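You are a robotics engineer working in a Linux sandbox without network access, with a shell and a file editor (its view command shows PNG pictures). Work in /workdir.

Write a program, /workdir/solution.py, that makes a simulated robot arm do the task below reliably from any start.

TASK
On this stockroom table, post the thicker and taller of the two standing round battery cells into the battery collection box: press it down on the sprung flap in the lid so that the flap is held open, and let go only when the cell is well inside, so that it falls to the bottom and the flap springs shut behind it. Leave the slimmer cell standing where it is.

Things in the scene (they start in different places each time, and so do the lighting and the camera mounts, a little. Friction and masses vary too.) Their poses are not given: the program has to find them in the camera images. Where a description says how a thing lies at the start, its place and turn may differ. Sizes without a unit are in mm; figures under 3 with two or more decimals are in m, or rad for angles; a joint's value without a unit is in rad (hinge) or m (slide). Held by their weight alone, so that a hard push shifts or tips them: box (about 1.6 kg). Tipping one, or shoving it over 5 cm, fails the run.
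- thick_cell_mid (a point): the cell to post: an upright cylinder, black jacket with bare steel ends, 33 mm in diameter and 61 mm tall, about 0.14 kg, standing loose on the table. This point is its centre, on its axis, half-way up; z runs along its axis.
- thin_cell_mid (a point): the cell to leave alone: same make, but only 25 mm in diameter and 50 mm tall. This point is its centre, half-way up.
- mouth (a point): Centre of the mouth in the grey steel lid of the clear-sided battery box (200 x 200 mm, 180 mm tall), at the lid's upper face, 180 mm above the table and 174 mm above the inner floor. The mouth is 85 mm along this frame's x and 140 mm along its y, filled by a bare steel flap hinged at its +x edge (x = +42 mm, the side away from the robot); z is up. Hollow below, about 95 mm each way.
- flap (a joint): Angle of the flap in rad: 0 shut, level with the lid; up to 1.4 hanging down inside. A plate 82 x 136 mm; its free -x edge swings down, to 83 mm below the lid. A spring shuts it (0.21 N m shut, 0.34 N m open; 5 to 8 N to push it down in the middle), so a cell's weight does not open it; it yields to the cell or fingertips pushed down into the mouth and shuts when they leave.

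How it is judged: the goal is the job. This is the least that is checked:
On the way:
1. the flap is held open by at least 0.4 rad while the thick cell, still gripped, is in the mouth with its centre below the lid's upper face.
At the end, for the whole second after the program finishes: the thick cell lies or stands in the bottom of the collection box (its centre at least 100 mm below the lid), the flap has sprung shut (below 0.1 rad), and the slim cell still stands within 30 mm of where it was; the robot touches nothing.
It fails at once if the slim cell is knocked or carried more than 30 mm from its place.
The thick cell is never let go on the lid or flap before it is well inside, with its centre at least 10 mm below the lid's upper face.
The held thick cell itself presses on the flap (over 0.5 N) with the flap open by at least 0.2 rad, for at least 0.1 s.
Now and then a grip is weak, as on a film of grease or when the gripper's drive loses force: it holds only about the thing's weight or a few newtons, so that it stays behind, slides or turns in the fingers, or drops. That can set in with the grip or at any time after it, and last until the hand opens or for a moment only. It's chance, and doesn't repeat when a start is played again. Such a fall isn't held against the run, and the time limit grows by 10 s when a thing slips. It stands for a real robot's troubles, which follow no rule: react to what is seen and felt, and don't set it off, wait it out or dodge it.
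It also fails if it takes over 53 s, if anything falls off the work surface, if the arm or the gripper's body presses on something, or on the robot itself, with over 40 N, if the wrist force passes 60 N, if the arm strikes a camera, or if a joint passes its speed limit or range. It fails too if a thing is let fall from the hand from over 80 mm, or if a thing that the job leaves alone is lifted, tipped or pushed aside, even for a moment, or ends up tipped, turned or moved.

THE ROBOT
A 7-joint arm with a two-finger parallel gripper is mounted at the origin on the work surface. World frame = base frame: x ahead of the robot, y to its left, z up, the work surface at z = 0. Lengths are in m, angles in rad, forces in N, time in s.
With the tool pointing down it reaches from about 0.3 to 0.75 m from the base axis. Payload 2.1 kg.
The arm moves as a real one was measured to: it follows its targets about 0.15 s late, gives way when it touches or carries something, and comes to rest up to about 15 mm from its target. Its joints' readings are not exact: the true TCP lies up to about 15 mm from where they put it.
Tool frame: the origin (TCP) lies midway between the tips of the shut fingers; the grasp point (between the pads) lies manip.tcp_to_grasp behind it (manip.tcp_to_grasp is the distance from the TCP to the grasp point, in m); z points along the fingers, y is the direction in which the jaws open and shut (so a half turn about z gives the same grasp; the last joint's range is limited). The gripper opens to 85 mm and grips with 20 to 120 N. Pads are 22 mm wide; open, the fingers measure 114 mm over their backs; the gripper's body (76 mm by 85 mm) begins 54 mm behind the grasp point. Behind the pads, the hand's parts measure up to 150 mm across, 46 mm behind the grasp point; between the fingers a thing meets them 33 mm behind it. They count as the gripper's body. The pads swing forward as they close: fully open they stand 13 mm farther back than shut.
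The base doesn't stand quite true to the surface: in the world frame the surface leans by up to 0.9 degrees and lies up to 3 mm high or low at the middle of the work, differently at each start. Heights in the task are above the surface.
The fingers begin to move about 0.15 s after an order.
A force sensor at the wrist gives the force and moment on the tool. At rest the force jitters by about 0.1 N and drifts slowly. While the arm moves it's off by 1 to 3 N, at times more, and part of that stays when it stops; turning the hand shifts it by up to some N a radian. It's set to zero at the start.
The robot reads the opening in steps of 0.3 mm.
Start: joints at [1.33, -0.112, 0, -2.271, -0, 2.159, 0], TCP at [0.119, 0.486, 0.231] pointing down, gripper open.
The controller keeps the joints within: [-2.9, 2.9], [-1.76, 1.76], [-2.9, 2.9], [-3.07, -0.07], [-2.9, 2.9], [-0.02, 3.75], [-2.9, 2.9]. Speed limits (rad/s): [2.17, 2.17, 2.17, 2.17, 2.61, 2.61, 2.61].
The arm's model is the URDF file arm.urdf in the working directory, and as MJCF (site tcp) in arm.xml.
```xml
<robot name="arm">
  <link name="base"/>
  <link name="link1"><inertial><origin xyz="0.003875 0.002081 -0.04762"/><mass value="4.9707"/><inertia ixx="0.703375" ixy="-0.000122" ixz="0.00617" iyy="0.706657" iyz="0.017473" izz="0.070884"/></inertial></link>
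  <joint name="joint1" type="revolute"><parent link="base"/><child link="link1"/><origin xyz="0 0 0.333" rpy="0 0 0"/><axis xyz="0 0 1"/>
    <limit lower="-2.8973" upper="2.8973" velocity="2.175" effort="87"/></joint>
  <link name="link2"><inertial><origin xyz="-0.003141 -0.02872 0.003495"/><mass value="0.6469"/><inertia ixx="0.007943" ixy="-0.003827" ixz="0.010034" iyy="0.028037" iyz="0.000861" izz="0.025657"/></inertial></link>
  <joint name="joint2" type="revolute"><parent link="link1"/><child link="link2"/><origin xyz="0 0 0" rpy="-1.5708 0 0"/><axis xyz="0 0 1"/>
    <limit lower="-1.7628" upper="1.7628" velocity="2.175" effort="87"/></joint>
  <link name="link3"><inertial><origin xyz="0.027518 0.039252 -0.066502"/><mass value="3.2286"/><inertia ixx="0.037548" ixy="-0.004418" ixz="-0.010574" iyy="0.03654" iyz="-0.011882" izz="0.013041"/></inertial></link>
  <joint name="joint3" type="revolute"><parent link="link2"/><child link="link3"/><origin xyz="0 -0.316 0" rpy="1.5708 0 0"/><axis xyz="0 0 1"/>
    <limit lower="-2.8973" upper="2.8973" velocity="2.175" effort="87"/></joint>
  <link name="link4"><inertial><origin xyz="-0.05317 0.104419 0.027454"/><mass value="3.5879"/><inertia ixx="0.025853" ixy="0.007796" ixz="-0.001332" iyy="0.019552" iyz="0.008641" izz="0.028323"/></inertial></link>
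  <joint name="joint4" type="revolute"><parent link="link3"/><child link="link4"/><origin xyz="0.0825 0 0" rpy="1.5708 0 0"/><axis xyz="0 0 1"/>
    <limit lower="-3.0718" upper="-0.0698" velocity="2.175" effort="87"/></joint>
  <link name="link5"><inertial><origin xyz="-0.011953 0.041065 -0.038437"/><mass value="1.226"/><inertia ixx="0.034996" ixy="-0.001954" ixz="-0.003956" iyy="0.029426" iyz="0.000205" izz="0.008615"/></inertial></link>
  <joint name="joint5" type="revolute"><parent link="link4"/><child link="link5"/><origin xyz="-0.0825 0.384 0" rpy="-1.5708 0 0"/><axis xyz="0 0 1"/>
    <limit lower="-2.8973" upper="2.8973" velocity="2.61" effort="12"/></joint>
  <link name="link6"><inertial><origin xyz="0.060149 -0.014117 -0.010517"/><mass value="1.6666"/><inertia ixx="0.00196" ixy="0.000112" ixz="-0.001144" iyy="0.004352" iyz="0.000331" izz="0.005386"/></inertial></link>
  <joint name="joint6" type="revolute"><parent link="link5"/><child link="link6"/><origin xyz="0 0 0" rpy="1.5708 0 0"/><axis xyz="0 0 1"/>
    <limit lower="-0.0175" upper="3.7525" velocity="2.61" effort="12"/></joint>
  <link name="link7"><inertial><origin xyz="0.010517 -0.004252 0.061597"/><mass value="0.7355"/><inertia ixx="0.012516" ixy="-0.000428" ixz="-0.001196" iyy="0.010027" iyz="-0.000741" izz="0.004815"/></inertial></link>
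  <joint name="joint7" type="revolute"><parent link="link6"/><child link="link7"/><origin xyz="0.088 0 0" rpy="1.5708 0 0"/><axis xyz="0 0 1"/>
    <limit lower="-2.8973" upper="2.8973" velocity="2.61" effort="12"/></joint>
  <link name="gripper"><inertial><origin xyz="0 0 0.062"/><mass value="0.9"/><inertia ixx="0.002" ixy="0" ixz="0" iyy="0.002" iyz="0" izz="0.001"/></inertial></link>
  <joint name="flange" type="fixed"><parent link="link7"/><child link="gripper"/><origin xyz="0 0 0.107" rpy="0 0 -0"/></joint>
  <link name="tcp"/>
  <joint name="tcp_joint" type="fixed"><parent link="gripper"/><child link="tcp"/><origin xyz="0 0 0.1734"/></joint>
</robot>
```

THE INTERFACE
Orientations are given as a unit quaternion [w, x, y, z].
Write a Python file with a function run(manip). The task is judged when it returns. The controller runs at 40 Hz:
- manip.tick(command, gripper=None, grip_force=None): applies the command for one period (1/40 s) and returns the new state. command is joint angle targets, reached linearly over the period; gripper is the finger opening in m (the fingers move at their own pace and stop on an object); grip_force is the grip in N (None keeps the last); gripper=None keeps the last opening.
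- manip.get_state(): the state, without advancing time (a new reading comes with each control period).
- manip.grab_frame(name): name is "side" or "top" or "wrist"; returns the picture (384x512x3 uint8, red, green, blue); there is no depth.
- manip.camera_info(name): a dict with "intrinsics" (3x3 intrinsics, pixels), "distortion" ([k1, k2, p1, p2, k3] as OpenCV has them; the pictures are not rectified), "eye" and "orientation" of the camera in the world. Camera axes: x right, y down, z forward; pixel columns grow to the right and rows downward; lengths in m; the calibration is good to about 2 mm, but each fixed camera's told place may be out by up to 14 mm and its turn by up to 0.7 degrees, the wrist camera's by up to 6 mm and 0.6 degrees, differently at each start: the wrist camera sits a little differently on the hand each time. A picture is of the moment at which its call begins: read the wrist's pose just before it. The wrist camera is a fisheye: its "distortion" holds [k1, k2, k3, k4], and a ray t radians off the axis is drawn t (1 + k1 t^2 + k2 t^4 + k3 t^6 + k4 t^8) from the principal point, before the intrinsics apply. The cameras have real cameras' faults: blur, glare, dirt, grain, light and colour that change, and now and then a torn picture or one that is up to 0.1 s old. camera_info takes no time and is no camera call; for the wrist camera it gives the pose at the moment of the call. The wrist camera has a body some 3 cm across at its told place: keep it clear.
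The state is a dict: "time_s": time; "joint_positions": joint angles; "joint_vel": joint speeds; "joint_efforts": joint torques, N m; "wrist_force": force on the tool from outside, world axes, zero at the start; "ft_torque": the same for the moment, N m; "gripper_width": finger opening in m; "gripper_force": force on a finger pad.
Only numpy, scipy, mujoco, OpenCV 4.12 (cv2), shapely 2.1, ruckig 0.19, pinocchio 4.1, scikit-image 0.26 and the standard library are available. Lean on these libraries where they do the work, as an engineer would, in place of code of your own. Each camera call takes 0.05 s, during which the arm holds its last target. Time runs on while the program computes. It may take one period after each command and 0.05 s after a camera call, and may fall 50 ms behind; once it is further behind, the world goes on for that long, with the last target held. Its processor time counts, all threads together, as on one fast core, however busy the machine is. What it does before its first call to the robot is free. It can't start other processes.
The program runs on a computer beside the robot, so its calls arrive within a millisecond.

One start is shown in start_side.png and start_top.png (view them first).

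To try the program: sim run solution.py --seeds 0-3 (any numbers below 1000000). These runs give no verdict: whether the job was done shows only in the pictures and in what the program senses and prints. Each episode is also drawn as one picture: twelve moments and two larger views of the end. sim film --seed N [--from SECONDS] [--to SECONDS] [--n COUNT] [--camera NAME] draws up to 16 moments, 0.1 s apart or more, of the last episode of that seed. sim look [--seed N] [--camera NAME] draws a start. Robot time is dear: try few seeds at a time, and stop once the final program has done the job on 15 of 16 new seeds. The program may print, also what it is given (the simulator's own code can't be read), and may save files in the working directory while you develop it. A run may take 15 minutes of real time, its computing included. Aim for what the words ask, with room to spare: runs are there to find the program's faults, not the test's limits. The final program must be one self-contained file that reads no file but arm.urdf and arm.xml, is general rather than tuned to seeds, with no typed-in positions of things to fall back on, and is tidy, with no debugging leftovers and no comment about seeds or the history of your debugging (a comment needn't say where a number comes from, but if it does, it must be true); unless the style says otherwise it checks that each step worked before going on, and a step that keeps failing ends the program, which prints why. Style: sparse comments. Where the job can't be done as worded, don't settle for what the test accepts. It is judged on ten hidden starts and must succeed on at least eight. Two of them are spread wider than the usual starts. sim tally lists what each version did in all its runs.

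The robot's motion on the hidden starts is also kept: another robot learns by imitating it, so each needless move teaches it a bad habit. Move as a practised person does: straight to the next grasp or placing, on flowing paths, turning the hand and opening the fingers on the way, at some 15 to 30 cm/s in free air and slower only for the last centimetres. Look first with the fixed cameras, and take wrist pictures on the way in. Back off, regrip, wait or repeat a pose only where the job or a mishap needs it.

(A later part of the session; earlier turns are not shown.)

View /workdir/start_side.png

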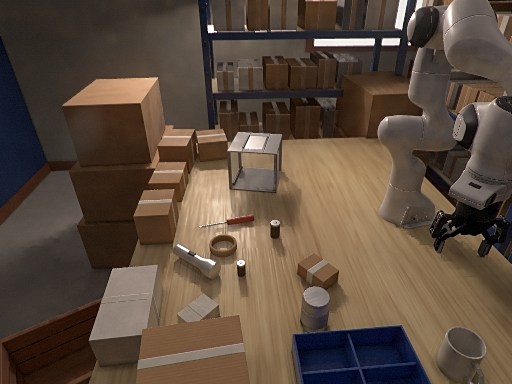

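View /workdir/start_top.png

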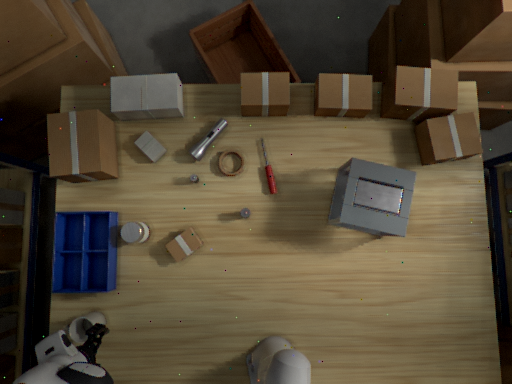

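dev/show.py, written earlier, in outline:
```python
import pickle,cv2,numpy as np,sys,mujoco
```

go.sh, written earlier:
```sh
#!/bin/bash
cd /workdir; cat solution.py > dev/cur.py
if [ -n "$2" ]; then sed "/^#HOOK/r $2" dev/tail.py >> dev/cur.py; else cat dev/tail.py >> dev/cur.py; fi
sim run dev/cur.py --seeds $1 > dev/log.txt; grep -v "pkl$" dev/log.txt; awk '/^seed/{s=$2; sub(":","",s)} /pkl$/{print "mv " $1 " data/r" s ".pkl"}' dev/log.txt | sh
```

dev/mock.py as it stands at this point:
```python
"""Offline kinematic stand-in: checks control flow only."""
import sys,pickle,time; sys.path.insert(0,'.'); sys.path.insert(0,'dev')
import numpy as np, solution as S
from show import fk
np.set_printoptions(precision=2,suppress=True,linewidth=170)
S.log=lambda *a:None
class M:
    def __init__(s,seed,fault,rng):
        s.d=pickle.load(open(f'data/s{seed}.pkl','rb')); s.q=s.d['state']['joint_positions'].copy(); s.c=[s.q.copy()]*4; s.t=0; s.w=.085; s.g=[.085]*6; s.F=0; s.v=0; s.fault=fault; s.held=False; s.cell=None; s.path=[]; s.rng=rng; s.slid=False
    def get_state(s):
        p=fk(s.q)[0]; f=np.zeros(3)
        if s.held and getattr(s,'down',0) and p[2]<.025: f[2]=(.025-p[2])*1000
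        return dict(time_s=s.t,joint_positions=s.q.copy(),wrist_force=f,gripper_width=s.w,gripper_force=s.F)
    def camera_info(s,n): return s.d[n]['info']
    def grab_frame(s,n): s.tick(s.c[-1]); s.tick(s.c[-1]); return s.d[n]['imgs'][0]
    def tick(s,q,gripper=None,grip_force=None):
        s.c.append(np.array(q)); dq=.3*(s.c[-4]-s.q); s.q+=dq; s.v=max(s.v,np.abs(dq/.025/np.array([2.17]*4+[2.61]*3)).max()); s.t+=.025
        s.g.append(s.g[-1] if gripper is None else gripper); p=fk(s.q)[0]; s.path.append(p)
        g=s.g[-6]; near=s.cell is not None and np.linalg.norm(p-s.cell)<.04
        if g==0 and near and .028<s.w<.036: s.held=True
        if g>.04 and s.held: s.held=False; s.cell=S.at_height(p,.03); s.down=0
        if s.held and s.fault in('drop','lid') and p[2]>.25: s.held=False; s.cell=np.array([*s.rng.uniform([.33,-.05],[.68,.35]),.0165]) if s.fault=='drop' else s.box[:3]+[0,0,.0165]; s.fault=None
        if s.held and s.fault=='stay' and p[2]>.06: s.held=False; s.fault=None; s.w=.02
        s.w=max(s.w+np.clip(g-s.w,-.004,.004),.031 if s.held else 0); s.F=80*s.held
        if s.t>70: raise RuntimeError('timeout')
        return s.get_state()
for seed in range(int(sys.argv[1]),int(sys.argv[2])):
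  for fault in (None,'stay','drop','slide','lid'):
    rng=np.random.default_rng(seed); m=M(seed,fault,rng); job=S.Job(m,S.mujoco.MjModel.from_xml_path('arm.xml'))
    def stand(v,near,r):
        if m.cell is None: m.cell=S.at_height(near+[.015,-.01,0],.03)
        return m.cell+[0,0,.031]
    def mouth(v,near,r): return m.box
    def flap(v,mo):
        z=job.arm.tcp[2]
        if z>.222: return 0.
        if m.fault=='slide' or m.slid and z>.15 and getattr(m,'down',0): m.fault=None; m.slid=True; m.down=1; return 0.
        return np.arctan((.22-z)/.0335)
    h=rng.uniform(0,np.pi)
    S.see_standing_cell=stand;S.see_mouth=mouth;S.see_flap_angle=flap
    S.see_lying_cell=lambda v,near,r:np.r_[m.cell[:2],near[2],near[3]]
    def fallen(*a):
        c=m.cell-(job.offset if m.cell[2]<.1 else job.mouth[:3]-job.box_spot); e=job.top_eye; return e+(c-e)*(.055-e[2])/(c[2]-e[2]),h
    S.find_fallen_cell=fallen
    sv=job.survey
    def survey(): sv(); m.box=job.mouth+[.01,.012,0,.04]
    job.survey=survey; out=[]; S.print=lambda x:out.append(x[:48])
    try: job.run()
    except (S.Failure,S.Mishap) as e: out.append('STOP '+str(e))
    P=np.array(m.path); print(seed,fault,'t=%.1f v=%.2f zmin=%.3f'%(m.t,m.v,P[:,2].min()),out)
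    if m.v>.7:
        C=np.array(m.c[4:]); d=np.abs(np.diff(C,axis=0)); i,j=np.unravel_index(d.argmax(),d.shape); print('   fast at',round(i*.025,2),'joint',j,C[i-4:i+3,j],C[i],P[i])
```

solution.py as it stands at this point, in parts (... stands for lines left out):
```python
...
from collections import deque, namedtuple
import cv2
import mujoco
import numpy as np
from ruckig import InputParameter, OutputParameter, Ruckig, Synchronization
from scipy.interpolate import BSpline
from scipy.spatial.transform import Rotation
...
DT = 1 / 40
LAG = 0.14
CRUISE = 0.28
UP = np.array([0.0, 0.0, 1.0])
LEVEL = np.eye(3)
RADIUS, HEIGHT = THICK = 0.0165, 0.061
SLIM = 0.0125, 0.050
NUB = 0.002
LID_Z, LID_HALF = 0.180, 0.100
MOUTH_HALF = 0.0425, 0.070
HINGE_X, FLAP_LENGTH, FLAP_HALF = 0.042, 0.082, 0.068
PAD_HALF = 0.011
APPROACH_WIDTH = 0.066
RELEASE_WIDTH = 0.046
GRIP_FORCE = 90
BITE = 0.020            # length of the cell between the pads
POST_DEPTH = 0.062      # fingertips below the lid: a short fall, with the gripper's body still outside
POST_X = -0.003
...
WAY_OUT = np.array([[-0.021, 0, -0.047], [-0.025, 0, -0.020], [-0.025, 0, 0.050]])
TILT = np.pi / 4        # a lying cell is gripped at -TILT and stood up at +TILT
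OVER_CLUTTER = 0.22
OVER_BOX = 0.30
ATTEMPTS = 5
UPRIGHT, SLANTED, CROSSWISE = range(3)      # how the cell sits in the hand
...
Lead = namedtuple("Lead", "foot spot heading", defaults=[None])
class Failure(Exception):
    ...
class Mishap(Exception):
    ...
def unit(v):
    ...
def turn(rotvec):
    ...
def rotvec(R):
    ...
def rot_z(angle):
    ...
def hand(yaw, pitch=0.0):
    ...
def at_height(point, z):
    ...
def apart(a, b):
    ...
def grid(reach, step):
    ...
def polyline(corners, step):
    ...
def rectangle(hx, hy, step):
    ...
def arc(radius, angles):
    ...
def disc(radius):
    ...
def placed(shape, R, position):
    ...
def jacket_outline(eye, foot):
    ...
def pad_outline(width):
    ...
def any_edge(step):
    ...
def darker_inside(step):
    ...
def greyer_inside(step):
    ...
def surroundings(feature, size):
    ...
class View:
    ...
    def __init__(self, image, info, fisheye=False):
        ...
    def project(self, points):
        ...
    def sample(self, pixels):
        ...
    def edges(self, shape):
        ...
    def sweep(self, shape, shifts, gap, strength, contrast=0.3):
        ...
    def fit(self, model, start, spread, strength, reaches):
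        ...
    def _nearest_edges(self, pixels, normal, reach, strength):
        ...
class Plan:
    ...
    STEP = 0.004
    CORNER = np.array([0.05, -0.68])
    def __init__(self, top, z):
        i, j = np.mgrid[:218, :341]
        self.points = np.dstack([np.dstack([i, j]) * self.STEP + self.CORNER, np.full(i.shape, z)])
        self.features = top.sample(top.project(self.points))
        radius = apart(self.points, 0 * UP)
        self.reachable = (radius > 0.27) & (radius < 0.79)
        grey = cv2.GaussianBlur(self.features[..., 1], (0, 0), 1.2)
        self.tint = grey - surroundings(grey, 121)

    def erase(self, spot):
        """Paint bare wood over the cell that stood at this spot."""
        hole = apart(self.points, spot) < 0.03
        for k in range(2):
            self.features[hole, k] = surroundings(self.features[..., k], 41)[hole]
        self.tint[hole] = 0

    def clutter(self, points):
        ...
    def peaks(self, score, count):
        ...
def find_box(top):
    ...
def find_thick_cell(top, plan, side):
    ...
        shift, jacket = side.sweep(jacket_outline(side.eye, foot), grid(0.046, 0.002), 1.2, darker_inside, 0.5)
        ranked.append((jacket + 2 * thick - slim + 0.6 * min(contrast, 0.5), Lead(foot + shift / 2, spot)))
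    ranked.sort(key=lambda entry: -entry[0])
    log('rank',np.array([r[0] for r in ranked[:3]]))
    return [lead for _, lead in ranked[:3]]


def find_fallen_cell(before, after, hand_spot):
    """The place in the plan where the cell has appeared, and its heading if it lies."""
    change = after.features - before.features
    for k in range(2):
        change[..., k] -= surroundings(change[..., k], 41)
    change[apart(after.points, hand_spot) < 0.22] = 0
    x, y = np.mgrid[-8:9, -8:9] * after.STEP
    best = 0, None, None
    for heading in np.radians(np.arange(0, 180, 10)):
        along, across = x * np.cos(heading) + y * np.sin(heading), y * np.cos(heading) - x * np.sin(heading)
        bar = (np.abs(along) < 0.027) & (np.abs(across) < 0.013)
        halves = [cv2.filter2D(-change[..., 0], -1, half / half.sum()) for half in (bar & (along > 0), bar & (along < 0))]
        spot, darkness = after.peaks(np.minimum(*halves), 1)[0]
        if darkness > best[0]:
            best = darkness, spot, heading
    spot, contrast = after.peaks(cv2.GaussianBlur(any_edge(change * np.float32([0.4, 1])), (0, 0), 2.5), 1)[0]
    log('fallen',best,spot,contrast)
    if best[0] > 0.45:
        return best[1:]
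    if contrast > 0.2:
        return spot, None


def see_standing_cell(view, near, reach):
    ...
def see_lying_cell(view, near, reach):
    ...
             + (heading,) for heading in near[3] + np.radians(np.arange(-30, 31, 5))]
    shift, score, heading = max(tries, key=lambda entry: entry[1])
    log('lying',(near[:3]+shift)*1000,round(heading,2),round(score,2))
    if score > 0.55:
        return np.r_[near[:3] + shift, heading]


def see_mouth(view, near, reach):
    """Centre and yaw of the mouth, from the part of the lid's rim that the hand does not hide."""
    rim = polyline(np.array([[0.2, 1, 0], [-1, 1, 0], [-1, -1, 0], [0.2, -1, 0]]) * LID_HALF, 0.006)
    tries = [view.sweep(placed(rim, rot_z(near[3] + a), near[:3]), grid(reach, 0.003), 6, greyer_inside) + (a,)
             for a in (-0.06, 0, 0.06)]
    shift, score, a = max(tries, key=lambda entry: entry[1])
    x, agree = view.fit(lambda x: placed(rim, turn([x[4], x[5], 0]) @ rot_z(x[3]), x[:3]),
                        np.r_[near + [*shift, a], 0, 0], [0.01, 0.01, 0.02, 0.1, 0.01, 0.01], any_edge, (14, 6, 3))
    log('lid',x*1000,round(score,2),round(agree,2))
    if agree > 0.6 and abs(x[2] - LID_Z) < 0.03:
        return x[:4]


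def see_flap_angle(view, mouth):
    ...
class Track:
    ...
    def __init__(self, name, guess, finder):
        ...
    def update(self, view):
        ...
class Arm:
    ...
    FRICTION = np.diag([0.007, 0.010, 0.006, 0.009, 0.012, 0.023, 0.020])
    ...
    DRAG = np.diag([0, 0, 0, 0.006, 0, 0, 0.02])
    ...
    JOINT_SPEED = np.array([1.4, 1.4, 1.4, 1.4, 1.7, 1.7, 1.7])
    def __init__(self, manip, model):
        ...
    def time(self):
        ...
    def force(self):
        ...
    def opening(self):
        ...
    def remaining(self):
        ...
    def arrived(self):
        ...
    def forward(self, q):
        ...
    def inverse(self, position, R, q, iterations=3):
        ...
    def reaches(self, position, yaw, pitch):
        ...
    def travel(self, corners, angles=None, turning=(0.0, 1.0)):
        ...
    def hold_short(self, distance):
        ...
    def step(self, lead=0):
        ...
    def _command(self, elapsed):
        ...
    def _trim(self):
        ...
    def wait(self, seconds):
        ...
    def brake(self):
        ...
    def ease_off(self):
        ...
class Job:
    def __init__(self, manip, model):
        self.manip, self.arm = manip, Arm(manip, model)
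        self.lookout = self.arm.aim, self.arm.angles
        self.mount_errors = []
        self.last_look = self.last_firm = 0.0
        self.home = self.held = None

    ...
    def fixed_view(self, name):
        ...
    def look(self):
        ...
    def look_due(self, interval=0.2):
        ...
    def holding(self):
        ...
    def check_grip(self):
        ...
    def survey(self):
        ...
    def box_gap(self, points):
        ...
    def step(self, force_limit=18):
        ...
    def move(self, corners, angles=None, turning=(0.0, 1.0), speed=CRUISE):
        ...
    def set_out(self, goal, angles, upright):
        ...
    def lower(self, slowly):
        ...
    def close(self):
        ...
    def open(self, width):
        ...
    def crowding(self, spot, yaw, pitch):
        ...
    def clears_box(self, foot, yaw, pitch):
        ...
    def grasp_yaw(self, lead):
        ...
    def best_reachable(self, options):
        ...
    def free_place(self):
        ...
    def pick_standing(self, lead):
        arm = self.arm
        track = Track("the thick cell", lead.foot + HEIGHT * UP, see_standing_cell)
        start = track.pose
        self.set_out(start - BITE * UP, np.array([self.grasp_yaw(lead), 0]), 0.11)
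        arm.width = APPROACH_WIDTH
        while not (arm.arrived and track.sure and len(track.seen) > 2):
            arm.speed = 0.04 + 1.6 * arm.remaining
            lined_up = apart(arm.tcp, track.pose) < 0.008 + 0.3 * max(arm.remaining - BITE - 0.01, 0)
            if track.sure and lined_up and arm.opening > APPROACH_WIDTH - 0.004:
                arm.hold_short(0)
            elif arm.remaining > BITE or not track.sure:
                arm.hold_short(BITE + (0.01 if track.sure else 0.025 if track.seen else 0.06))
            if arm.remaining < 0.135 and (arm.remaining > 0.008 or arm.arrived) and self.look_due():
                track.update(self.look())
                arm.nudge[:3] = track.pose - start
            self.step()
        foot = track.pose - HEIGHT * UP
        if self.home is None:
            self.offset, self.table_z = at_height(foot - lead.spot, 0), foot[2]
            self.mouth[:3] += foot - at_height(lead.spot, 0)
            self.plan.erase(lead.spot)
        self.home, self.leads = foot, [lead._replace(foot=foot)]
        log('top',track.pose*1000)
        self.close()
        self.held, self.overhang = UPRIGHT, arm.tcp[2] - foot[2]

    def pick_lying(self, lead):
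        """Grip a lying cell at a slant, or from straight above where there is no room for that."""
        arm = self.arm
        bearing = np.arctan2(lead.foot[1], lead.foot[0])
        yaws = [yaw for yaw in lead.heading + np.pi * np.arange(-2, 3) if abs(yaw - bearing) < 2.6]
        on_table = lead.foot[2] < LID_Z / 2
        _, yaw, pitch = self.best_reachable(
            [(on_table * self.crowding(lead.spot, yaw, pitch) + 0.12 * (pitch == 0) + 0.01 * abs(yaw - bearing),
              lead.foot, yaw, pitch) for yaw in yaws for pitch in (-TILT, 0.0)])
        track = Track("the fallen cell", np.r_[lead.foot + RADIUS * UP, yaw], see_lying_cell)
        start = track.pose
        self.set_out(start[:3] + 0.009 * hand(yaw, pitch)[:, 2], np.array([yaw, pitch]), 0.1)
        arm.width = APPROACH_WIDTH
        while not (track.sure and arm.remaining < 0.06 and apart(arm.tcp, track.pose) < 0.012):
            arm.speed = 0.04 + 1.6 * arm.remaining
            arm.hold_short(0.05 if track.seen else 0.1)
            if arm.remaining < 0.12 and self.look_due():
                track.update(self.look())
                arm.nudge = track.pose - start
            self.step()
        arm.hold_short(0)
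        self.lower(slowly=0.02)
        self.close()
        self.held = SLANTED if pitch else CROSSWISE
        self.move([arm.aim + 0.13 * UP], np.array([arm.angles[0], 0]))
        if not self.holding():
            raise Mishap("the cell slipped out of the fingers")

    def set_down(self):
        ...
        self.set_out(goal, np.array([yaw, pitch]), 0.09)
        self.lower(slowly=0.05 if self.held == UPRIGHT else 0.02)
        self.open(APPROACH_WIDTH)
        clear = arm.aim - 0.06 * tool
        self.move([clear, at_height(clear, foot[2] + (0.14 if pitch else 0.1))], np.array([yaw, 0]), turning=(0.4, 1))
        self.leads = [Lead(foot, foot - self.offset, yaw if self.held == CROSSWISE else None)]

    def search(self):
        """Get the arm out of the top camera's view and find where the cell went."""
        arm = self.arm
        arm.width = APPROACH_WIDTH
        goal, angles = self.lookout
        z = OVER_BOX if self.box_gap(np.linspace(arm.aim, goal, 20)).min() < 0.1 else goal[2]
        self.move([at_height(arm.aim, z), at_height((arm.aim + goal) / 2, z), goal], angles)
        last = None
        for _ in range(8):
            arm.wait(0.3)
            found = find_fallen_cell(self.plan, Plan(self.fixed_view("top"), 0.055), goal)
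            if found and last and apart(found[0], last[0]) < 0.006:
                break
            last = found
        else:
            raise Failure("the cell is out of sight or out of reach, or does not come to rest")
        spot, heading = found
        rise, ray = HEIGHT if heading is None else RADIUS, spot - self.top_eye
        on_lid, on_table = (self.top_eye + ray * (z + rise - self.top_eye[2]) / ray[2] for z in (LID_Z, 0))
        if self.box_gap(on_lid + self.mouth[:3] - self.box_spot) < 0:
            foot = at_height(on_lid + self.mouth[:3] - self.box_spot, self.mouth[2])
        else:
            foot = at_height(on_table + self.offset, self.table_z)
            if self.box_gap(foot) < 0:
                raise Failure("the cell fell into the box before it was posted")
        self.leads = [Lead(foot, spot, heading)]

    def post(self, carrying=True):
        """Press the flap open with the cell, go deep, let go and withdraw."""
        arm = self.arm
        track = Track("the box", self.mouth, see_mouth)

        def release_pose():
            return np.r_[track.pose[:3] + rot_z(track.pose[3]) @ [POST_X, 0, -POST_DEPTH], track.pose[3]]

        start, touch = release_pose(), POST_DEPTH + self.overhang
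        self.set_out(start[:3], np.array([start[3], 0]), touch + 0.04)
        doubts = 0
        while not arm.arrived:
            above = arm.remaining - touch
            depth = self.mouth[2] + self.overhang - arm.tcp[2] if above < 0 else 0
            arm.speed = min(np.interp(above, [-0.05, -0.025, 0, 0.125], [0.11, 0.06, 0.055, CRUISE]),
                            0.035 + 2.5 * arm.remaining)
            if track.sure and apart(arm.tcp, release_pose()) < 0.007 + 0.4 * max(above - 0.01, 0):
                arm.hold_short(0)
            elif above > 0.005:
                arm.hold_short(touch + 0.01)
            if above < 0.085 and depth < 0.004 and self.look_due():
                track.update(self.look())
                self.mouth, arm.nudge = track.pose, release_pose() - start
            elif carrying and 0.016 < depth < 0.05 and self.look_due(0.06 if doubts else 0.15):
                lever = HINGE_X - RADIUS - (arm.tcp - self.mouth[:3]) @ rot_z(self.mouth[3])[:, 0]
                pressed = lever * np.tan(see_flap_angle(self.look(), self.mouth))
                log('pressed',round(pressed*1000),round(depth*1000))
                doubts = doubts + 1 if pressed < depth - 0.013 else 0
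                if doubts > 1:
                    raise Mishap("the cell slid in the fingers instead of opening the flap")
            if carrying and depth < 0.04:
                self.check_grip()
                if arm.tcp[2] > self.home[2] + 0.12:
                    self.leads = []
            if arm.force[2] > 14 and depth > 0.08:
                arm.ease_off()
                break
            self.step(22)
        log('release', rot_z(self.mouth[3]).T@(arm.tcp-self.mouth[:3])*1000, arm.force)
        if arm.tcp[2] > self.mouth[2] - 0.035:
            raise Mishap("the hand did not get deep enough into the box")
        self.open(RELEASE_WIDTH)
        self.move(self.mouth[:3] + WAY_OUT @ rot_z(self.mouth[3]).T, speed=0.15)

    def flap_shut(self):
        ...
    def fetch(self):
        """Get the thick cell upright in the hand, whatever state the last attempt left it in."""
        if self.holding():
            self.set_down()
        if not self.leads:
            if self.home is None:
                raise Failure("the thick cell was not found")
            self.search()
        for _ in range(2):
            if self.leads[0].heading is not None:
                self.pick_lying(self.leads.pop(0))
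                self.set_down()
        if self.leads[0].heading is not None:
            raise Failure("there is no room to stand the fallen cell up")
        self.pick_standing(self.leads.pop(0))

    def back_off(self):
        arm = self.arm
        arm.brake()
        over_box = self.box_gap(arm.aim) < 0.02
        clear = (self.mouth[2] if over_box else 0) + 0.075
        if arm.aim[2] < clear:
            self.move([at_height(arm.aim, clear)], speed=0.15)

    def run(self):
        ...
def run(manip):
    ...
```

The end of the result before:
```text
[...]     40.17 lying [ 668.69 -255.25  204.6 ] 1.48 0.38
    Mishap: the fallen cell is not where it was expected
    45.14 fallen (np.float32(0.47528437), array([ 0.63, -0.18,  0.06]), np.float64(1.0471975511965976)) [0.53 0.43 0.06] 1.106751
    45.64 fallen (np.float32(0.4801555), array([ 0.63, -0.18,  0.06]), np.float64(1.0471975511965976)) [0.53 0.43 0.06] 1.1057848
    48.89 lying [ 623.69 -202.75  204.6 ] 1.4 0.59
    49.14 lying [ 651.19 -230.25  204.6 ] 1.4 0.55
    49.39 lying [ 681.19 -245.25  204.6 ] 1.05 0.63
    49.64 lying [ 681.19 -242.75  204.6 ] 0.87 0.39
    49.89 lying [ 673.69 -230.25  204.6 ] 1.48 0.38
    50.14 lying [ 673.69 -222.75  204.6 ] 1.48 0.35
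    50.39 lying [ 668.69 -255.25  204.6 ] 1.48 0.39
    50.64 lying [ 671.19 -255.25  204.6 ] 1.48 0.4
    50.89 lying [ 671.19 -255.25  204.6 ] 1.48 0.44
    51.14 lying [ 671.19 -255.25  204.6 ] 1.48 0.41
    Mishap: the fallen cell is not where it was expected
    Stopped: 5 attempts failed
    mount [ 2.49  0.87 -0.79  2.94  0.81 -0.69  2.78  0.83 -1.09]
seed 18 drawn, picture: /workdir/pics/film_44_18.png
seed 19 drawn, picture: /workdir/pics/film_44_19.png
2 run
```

```bash
cd /workdir; cat > dev/t9.py <<'E'
import sys,pickle,time; sys.path.insert(0,'.')
import solution as S
from solution import *
rows=[]
for s in (18,19):
    d=pickle.load(open(f'data/r{s}.pkl','rb'))
    T=[p for p in d['pics'] if p['name']=='top']; Sd=[p for p in d['pics'] if p['name']=='side']; W=[p for p in d['pics'] if p['name']=='wrist' and p['state']['time_s']>13]
    z=lambda im,b,k:cv2.resize(im[b[1]:b[3],b[0]:b[2],::-1],None,fx=k,fy=k,interpolation=cv2.INTER_CUBIC)
    rows.append(np.hstack([z(T[4]['img'],(150,110,406,206),4),z(Sd[-1]['img'],(180,120,308,216),4),W[0]['img'][...,::-1]]))
    if s==19: rows.append(np.hstack([w['img'][...,::-1] for w in W[1:5]]))
cv2.imwrite('pics/m_z.png',np.vstack(rows))
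E
python3 dev/t9.py
```

View /workdir/pics/m_z.png

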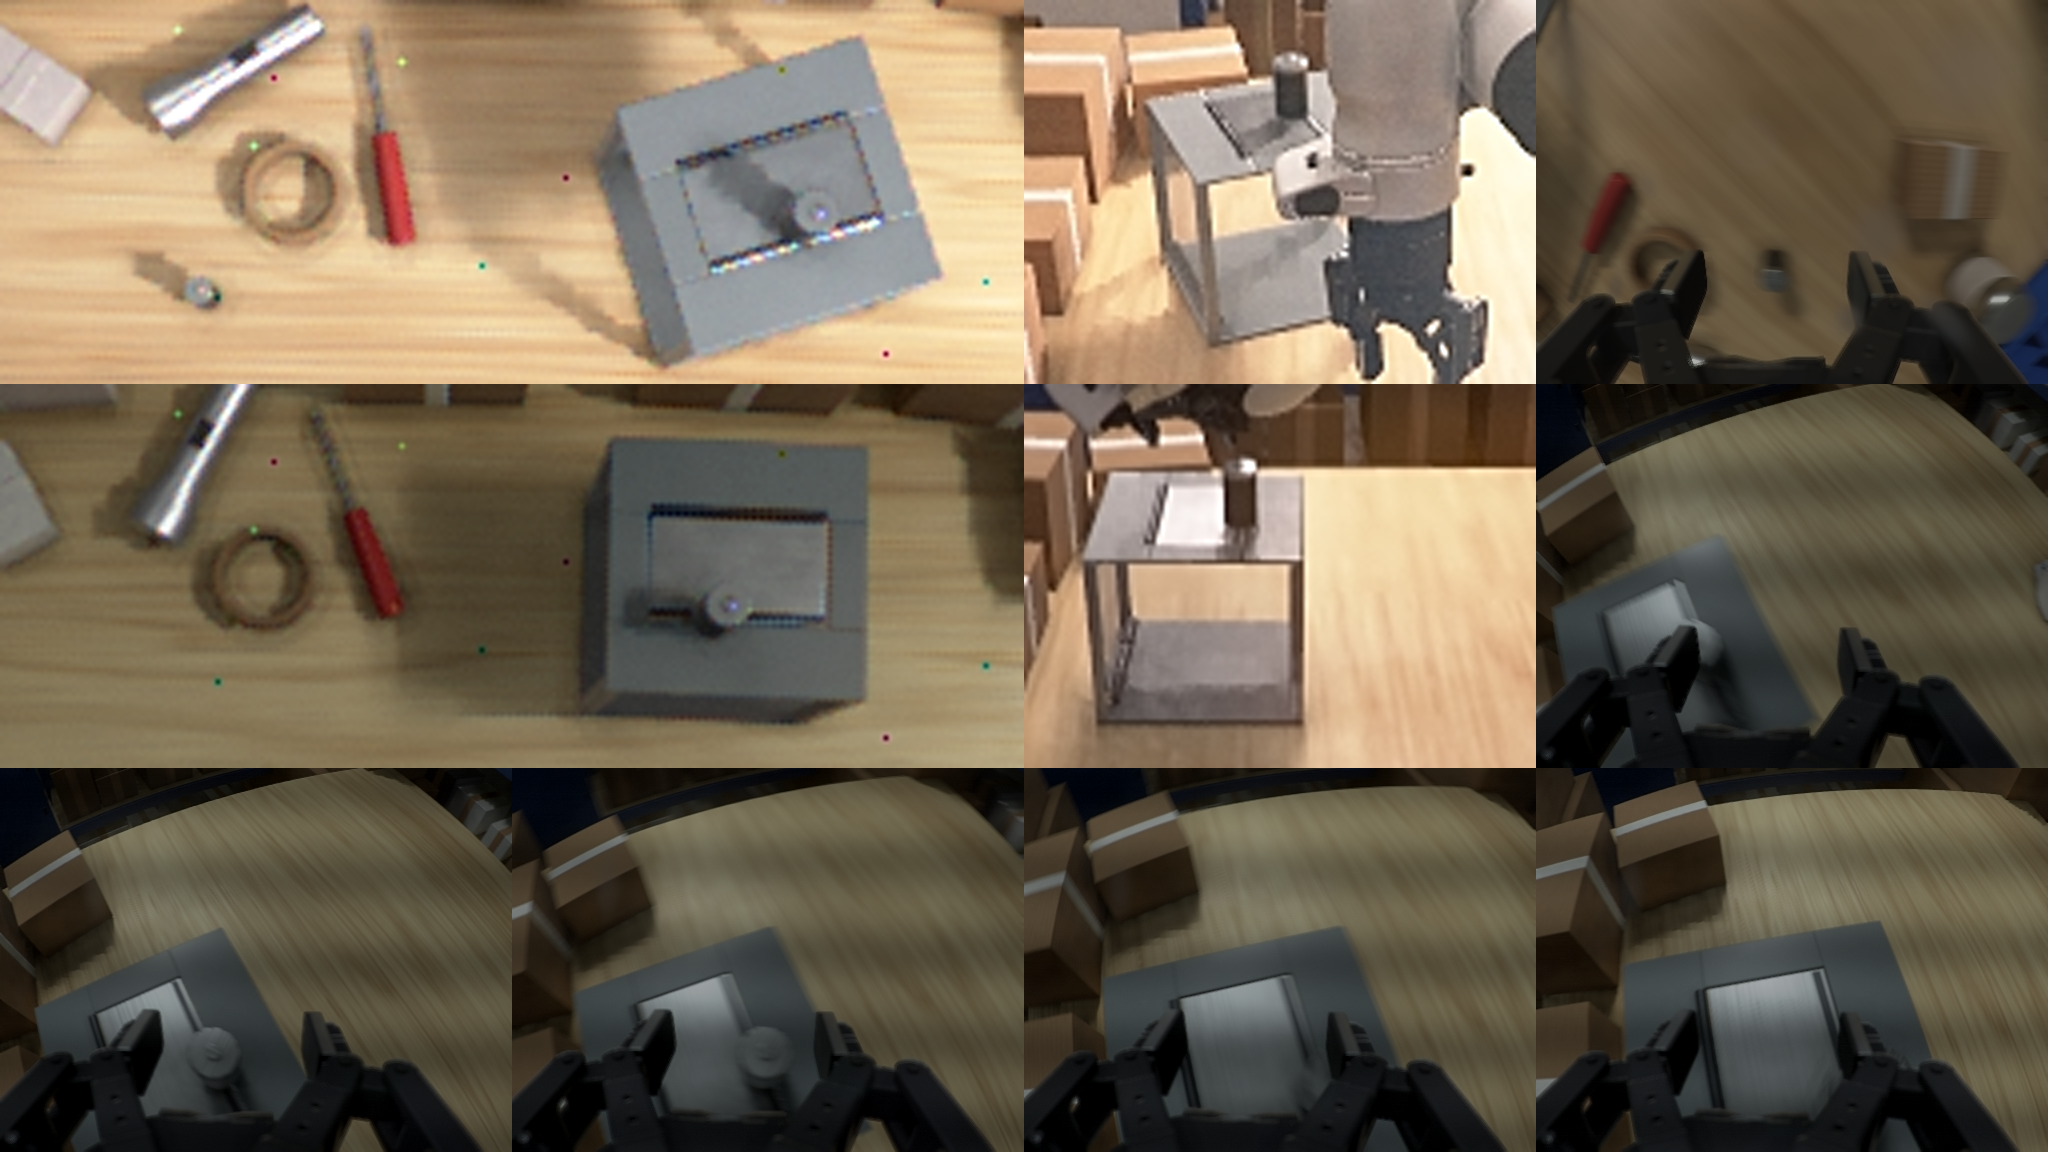

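```bash
cd /workdir; python3 - <<'E'
s=open('solution.py').read()
def rep(a,b):
    global s
    assert s.count(a)==1,a
    s=s.replace(a,b)
rep('''        hole = apart(self.points, spot) < 0.03
        for k in range(2):
            self.features[hole, k] = surroundings(self.features[..., k], 41)[hole]
        self.tint[hole] = 0
''','''        distance = apart(self.points, spot)
        self.features[distance < 0.028] = np.median(self.features[distance < 0.06], 0)
        self.tint[distance < 0.028] = 0
''')
a=s.index("def find_fallen_cell("); b=s.index("def see_mouth(")
s=s[:a]+'''def find_newcomer(before, after, hand_spot):
    """The place in the plan where something dark or grey has appeared, away from the hand."""
    change = after.features - before.features
    darker, greyer = surroundings(change[..., 0], 41) - change[..., 0], change[..., 1] - surroundings(change[..., 1], 41)
    novelty = cv2.GaussianBlur(0.7 * np.maximum(darker, 0) + np.maximum(greyer, 0), (0, 0), 3)
    spot, value = after.peaks(novelty * (apart(after.points, hand_spot) > 0.22), 1)[0]
    log('fallen',after.peaks(novelty * (apart(after.points, hand_spot) > 0.22), 3))
    return spot if value > 0.17 else None


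def see_standing_cell(view, near, reach):
    """Centre of the thick cell's top, if it is in view; its size tells it from the slim one."""
    face, strength = disc(RADIUS), greyer_inside if near[2] < LID_Z else any_edge
    shift, score = view.sweep(placed(face, LEVEL, near), grid(reach, 0.002), 3, strength, 0.3 if near[2] < LID_Z else 0.12)
    top, agree = view.fit(lambda x: placed(face, LEVEL, x), near + shift, [0.01, 0.01, 0.1], strength, (5, 3, 2))
    log('cell',top*1000,round(score,2),round(agree,2))
    if score > 0.25 and agree > 0.65 and abs(top[2] - near[2]) < 0.028:
        return top + NUB * UP


def see_lying_cell(view, near, reach, turns=range(-15, 16, 5)):
    """Centre and heading of a lying cell."""
    jacket = rectangle(HEIGHT / 2 - 0.0045, RADIUS - 0.0005, 0.004)
    tries = [view.sweep(placed(jacket, rot_z(heading), near[:3]), grid(reach, 0.0025), 4, darker_inside) + (heading,)
             for heading in near[3] + np.radians(turns)]
    shift, score, heading = max(tries, key=lambda entry: entry[1])
    log('lying',(near[:3]+shift)*1000,round(heading,2),round(score,2))
    if score > 0.65:
        return np.r_[near[:3] + shift, heading]


'''+s[b:]
open('solution.py','w').write(s)
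E
cat > dev/t9.py <<'E'
import sys,pickle,time; sys.path.insert(0,'.'); sys.path.insert(0,'dev')
import solution as S
from solution import *
from show import fk
np.set_printoptions(precision=3,suppress=True,linewidth=170)
S.log=lambda *a:print('  ',*a)
for s in (12,13,16,18,19):
    d=pickle.load(open(f'data/r{s}.pkl','rb')); print(s)
    T=[p for p in d['pics'] if p['name']=='top']; Sd=[p for p in d['pics'] if p['name']=='side']
    V=lambda P:View(np.median([p['img'] for p in P],0),P[0]['info'])
    top=V(T[:3]); plan=Plan(top,.055); L=find_thick_cell(top,plan,V(Sd[:3])); plan.erase(L[0].spot)
    find_newcomer(plan,Plan(V(T[3:6]),.055),np.array([.119,.486,0]))
cal=np.median(d['mount'],0)
for p in d['pics']:
    if p['name']=='wrist' and 15<p['state']['time_s']<17:
        v=View(p['img'],p['info'],True);P,R=fk(p['state']['joint_positions']);v.eye-=R@cal
        see_standing_cell(v,np.array([.62,-.2,.246]),.045)
E
python3 dev/t9.py | sed 's/np.float32//g;s/array//g'
```

```text
12
   rank [2.142 1.657 1.399]
   fallen [(([0.438, 0.316, 0.055]), (0.94362605)), (([0.39 , 0.616, 0.055]), (0.08026828)), (([0.354, 0.668, 0.055]), (0.07416177))]
13
   rank [2.28  1.487 1.338]
   fallen [(([0.61 , 0.128, 0.055]), (0.97111964)), (([0.47 , 0.632, 0.055]), (0.14883879)), (([0.474, 0.58 , 0.055]), (0.14061648))]
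16
   rank [2.075 1.637 1.534]
   fallen [(([0.542, 0.284, 0.055]), (0.45626295)), (([0.306, 0.68 , 0.055]), (0.23328815)), (([0.37 , 0.68 , 0.055]), (0.17359555))]
18
   rank [2.126 1.465 1.392]
   fallen [(([ 0.614, -0.236,  0.055]), (0.30415156)), (([ 0.654, -0.192,  0.055]), (0.21089186)), (([0.47 , 0.58 , 0.055]), (0.08198528))]
19
   rank [2.206 1.463 1.427]
   fallen [(([ 0.63 , -0.184,  0.055]), (0.3931946)), (([0.518, 0.404, 0.055]), (0.06476558)), (([0.346, 0.588, 0.055]), (0.036581166))]
   cell [ 622.247 -155.325  247.867] 0.95 0.62
   cell [ 608.714 -168.205  232.513] 0.9 0.63
   cell [ 612.979 -169.243  228.088] 0.82 0.65
   cell [ 592.566 -201.772  253.198] 0.81 0.46
   cell [ 605.352 -158.823  226.264] 0.82 0.37
```

```bash
cd /workdir; python3 - <<'E'
s=open('solution.py').read()
def rep(a,b):
    global s
    assert s.count(a)==1,a
    s=s.replace(a,b)
a=s.index("    def search(self):"); b=s.index("    def post(self")
s=s[:a]+'''    def inspect(self, foot):
        """Hover over a place and see whether the cell stands or lies there."""
        arm = self.arm
        arm.width = APPROACH_WIDTH
        self.set_out(foot + 0.13 * UP, np.array([self.mouth[3], 0]), 0.02)
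        while not arm.arrived:
            self.step()
        for _ in range(2):
            arm.wait(0.2)
            view = self.look()
            top = see_standing_cell(view, foot + HEIGHT * UP, 0.045)
            if top is not None:
                foot = at_height(top, foot[2])
                return [Lead(foot, foot - self.offset)]
            lying = see_lying_cell(view, np.r_[foot + RADIUS * UP, 0], 0.045, range(0, 180, 10))
            if lying is not None:
                foot = at_height(lying, foot[2])
                return [Lead(foot, foot - self.offset, lying[3])]
        raise Mishap("the lost cell is not where it seemed to be")

    def search(self):
        """Get the arm out of the top camera's view and find the place where the cell came to rest."""
        arm = self.arm
        arm.width = APPROACH_WIDTH
        goal, angles = self.lookout
        z = OVER_BOX if self.box_gap(np.linspace(arm.aim, goal, 20)).min() < 0.1 else goal[2]
        self.move([at_height(arm.aim, max(z, arm.aim[2])), at_height((arm.aim + goal) / 2, z), goal], angles)
        last = None
        for _ in range(8):
            arm.wait(0.2)
            spot = find_newcomer(self.plan, Plan(self.fixed_view("top"), self.plan.z), goal)
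            if spot is not None and last is not None and apart(spot, last) < 0.006:
                break
            last = spot
        else:
            raise Failure("the cell is out of sight or out of reach, or does not come to rest")
        ray = (spot - self.top_eye) / (spot[2] - self.top_eye[2])
        on_lid = spot + ray * (LID_Z + 0.025 - spot[2]) + self.mouth[:3] - self.box_spot
        on_table = spot + ray * (0.025 - spot[2]) + self.offset
        if self.box_gap(on_lid) < 0:
            return at_height(on_lid, self.mouth[2])
        if self.box_gap(on_table) < 0:
            raise Failure("the cell fell into the box before it was posted")
        return at_height(on_table, self.table_z)

'''+s[b:]
rep("""            self.search()
""","""            dropped, self.dropped = self.dropped, None
            self.leads = self.inspect(self.search() if dropped is None else dropped)
""")
rep("""        arm.brake()
        over_box = self.box_gap(arm.aim) < 0.02
        clear = (self.mouth[2] if over_box else 0) + 0.075
""","""        over_box, carrying = self.box_gap(arm.tcp) < 0.02, arm.width == 0
        self.dropped = at_height(arm.tcp, self.mouth[2]) if over_box and carrying else None
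        arm.brake()
        clear = (self.mouth[2] if over_box else 0) + 0.075
""")
rep("self.home = self.held = None","self.home = self.held = self.dropped = None")
rep("        i, j = np.mgrid[:218, :341]\n","        self.z = z\n        i, j = np.mgrid[:218, :341]\n")
rep("self.close()\n        self.held = SLANTED","self.close()\n        self.held = SLANTED")
open('solution.py','w').write(s)
m=open('dev/mock.py').read()
m=m.replace("        if m.cell is None: m.cell=","        if m.cell is not None and (m.cell[2]<.02 or .19<m.cell[2]<.205): return None\n        if m.cell is None: m.cell=")
m=m.replace("lambda v,near,r:np.r_[m.cell[:2],near[2],near[3]]","lambda v,near,r,t=None:np.r_[m.cell[:2],near[2],near[3] if t is None else h]")
m=m.replace("/(c[2]-e[2]),h","/(c[2]-e[2])").replace("S.find_fallen_cell","S.find_newcomer")
m=m.replace("s.cell=S.at_height(p,.03); s.down=0","s.cell=S.at_height(p,.0165 if job.held==S.CROSSWISE else .03); s.down=0")
open('dev/mock.py','w').write(m)
E
python3 dev/mock.py 0 9 | cut -c1-200 | grep -E "drop|lid t"
```

```bash
cd /workdir; dev/go.sh 18-19 dev/h_lid.py | cut -c1-200 | grep -v -E "Lead|lid \["
```

```text
0 drop t=35.1 v=0.59 zmin=0.011 ['Mishap: the cell slipped out of the fingers', 'The thick cell is in the box and the flap has sh']
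0 lid t=32.2 v=0.54 zmin=0.018 ['Mishap: the cell slipped out of the fingers', 'The thick cell is in the box and the flap has sh']
1 drop t=12.6 v=0.31 zmin=0.042 ['Mishap: the cell slipped out of the fingers', "STOP there is no way for the hand to get to the cell's place"]
1 lid t=33.1 v=0.54 zmin=0.018 ['Mishap: the cell slipped out of the fingers', 'The thick cell is in the box and the flap has sh']
2 drop t=31.6 v=0.58 zmin=0.013 ['Mishap: the cell slipped out of the fingers', 'The thick cell is in the box and the flap has sh']
2 lid t=32.3 v=0.58 zmin=0.017 ['Mishap: the cell slipped out of the fingers', 'The thick cell is in the box and the flap has sh']
3 drop t=31.9 v=0.65 zmin=0.013 ['Mishap: the cell slipped out of the fingers', 'The thick cell is in the box and the flap has sh']
3 lid t=33.1 v=0.58 zmin=0.015 ['Mishap: the cell slipped out of the fingers', 'The thick cell is in the box and the flap has sh']
4 drop t=38.1 v=0.61 zmin=0.010 ['Mishap: the cell slipped out of the fingers', 'The thick cell is in the box and the flap has sh']
4 lid t=30.2 v=0.59 zmin=0.016 ['Mishap: the cell slipped out of the fingers', 'The thick cell is in the box and the flap has sh']
5 drop t=34.9 v=0.59 zmin=0.011 ['Mishap: the cell slipped out of the fingers', 'The thick cell is in the box and the flap has sh']
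5 lid t=30.8 v=0.64 zmin=0.016 ['Mishap: the cell slipped out of the fingers', 'The thick cell is in the box and the flap has sh']
6 drop t=33.2 v=0.54 zmin=0.013 ['Mishap: the cell slipped out of the fingers', 'The thick cell is in the box and the flap has sh']
6 lid t=32.7 v=0.54 zmin=0.018 ['Mishap: the cell slipped out of the fingers', 'The thick cell is in the box and the flap has sh']
7 drop t=40.5 v=0.59 zmin=0.009 ['Mishap: the cell slipped out of the fingers', 'The thick cell is in the box and the flap has sh']
7 lid t=32.1 v=0.65 zmin=0.015 ['Mishap: the cell slipped out of the fingers', 'The thick cell is in the box and the flap has sh']
8 drop t=44.8 v=0.59 zmin=0.009 ['Mishap: the cell slipped out of the fingers', 'The thick cell is in the box and the flap has sh']
8 lid t=30.7 v=0.43 zmin=0.018 ['Mishap: the cell slipped out of the fingers', 'The thick cell is in the box and the flap has sh']
```

```text
seed 18: ran (37.61 s, 0.26 s of it while the program computed)
  peaks (forces smoothed over 0.04 s; joint_speed as a share of its limit): {'wrist_N': 8.87, 'joint_speed': 0.53}
  printed:
    0.58 rank [2.13 1.46 1.39]
    2.56 cell [506.7  169.61  71.26] 0.83 0.92
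    2.81 cell [510.01 167.66  67.9 ] 0.93 0.95
    3.06 cell [509.01 168.03  67.9 ] 0.88 0.88
    3.31 cell [509.76 169.14  64.49] 0.93 0.93
    3.66 top [509.76 168.03  69.9 ]
    4.06 grasp [508.25 166.84  48.94] 0.030734 59.415671825408936
    6.33 EMULATED WEAK GRIP
    Mishap: the grip went slack
    8.81 cell [ 563.33 -201.03  251.92] 0.79 0.51
    8.86 lying [ 565.96 -194.89  206.52] 0.17 0.78
    9.31 lying [ 563.46 -194.89  206.52] 0.26 0.79
    9.56 lying [ 565.96 -197.39  206.52] 0.17 0.87
    9.81 lying [ 565.96 -194.89  206.52] 0.17 0.84
    11.31 grasp [ 565.4  -194.47  197.49] 0.030734 59.98429477214813
    18.53 lying [ 290.  -280.    25.4] 1.15 0.97
    18.78 lying [ 290.  -277.5   25.4] 1.15 0.97
    20.46 grasp [ 284.68 -283.12   18.38] 0.030734 48.08221757411957
    29.18 cell [ 384.06 -191.23   58.7 ] 0.95 1.0
    29.41 cell [ 384.11 -191.16   58.12] 0.97 1.0
    29.66 cell [ 378.43 -195.49   79.69] 0.82 0.64
    29.91 cell [ 379.19 -192.38   73.2 ] 0.88 0.69
    30.16 cell [ 383.32 -189.12   61.08] 0.96 0.93
    30.43 top [ 383.32 -191.16   63.08]
    30.83 grasp [ 382.38 -190.84   40.04] 0.030987999999999998 68.5157060623169
    34.08 flap 0.52 0.76
    34.08 pressed 17 16
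    34.26 flap 0.8 0.63
    34.26 pressed 36 35
    34.86 release [ -4.15  -0.87 -64.81] [-3.25 -1.75 -1.23]
    36.26 BOX MOVED [ 7.1  -1.72  0.2 ]
    36.26 flap 0.2 0.13
    The thick cell is in the box and the flap has shut.
    mount [ 4.73 -3.21 -4.47  5.56 -3.3  -4.41  4.71 -3.18 -4.91]
seed 19: ran (35.96 s, 0.18 s of it while the program computed)
  peaks (forces smoothed over 0.04 s; joint_speed as a share of its limit): {'wrist_N': 8.43, 'joint_speed': 0.55}
  printed:
    0.56 rank [2.21 1.46 1.43]
    2.28 cell [522.78 417.91  80.86] 0.84 0.84
    2.51 cell [528.53 419.19  68.58] 0.9 1.0
    2.73 cell [527.58 418.66  69.36] 0.91 1.0
    2.96 cell [528.31 419.66  66.09] 0.89 1.0
    3.21 cell [528.54 419.83  65.08] 0.93 1.0
    3.36 top [528.31 419.66  68.09]
    3.76 grasp [526.32 418.15  47.28] 0.030987999999999998 65.1987898349762
    6.83 EMULATED WEAK GRIP
    Mishap: the grip went slack
    9.31 cell [ 610.37 -178.11  236.19] 0.84 0.62
    9.31 lying [ 614.51 -175.01  203.97] 1.4 0.56
    9.53 cell [ 609.93 -178.8   242.08] 0.83 0.53
    9.53 lying [ 617.01 -175.01  203.97] 1.4 0.54
    Mishap: the lost cell is not where it seemed to be
    13.68 fallen [(array([ 0.64, -0.19,  0.06]), np.float32(0.39601538)), (array([0.52, 0.4 , 0.06]), np.float32(0.0730998)), (array([0.28, 0.68, 0.06]), np.float32(0.057927825))]
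    13.88 fallen [(array([ 0.64, -0.19,  0.06]), np.float32(0.39201444)), (array([0.52, 0.4 , 0.06]), np.float32(0.06275164)), (array([0.29, 0.66, 0.06]), np.float32(0.061585426))]
    17.73 cell [ 606.07 -171.77  232.93] 0.87 0.62
    17.73 lying [ 613.83 -164.94  203.97] 1.57 0.65
    17.96 cell [ 604.35 -171.83  238.6 ] 0.85 0.6
    17.96 lying [ 613.83 -164.94  203.97] 1.57 0.6
    Mishap: the lost cell is not where it seemed to be
    21.93 fallen [(array([ 0.64, -0.19,  0.06]), np.float32(0.39670312)), (array([0.52, 0.4 , 0.06]), np.float32(0.07530589)), (array([0.31, 0.65, 0.06]), np.float32(0.048875965))]
    22.13 fallen [(array([ 0.64, -0.19,  0.06]), np.float32(0.39181915)), (array([0.52, 0.4 , 0.06]), np.float32(0.063692056)), (array([0.42, 0.59, 0.06]), np.float32(0.041802764))]
    25.98 cell [ 604.69 -171.13  236.53] 0.87 0.72
    26.83 cell [ 604.8  -172.14  232.18] 0.87 0.53
    27.08 cell [ 603.77 -173.75  236.29] 0.9 0.69
    27.33 cell [ 607.53 -174.76  219.25] 0.88 0.64
    27.58 cell [ 608.49 -171.39  228.82] 0.89 0.59
    27.83 cell [ 611.62 -168.31  231.05] 0.87 0.55
    28.08 cell [ 615.36 -202.41  244.31] 0.8 0.88
    28.33 cell [ 615.7  -201.56  241.9 ] 0.78 0.83
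    28.58 cell [ 614.23 -202.    248.85] 0.81 0.66
    28.83 cell [ 614.   -199.63  240.98] 0.84 0.81
    29.08 cell [ 614.04 -200.52  244.41] 0.86 0.7
    29.23 top [ 614.04 -200.52  246.41]
    29.63 grasp [ 614.29 -199.18  225.74] 0.030987999999999998 62.08853602409363
    32.33 flap 0.57 0.62
    32.33 pressed 19 18
    32.51 flap 0.75 0.6
    32.51 pressed 32 33
    33.21 release [ -3.08  -0.06 -63.95] [-3.67  0.28 -1.43]
    34.61 BOX MOVED [7.23 1.3  0.63]
    34.61 flap 0.2 0.08
    The thick cell is in the box and the flap has shut.
    mount [ 2.49  0.87 -0.79  2.83  0.82 -0.86  2.8   0.82 -1.06]
seed 18 drawn, picture: /workdir/pics/film_46_18.png
seed 19 drawn, picture: /workdir/pics/film_46_19.png
2 run
```

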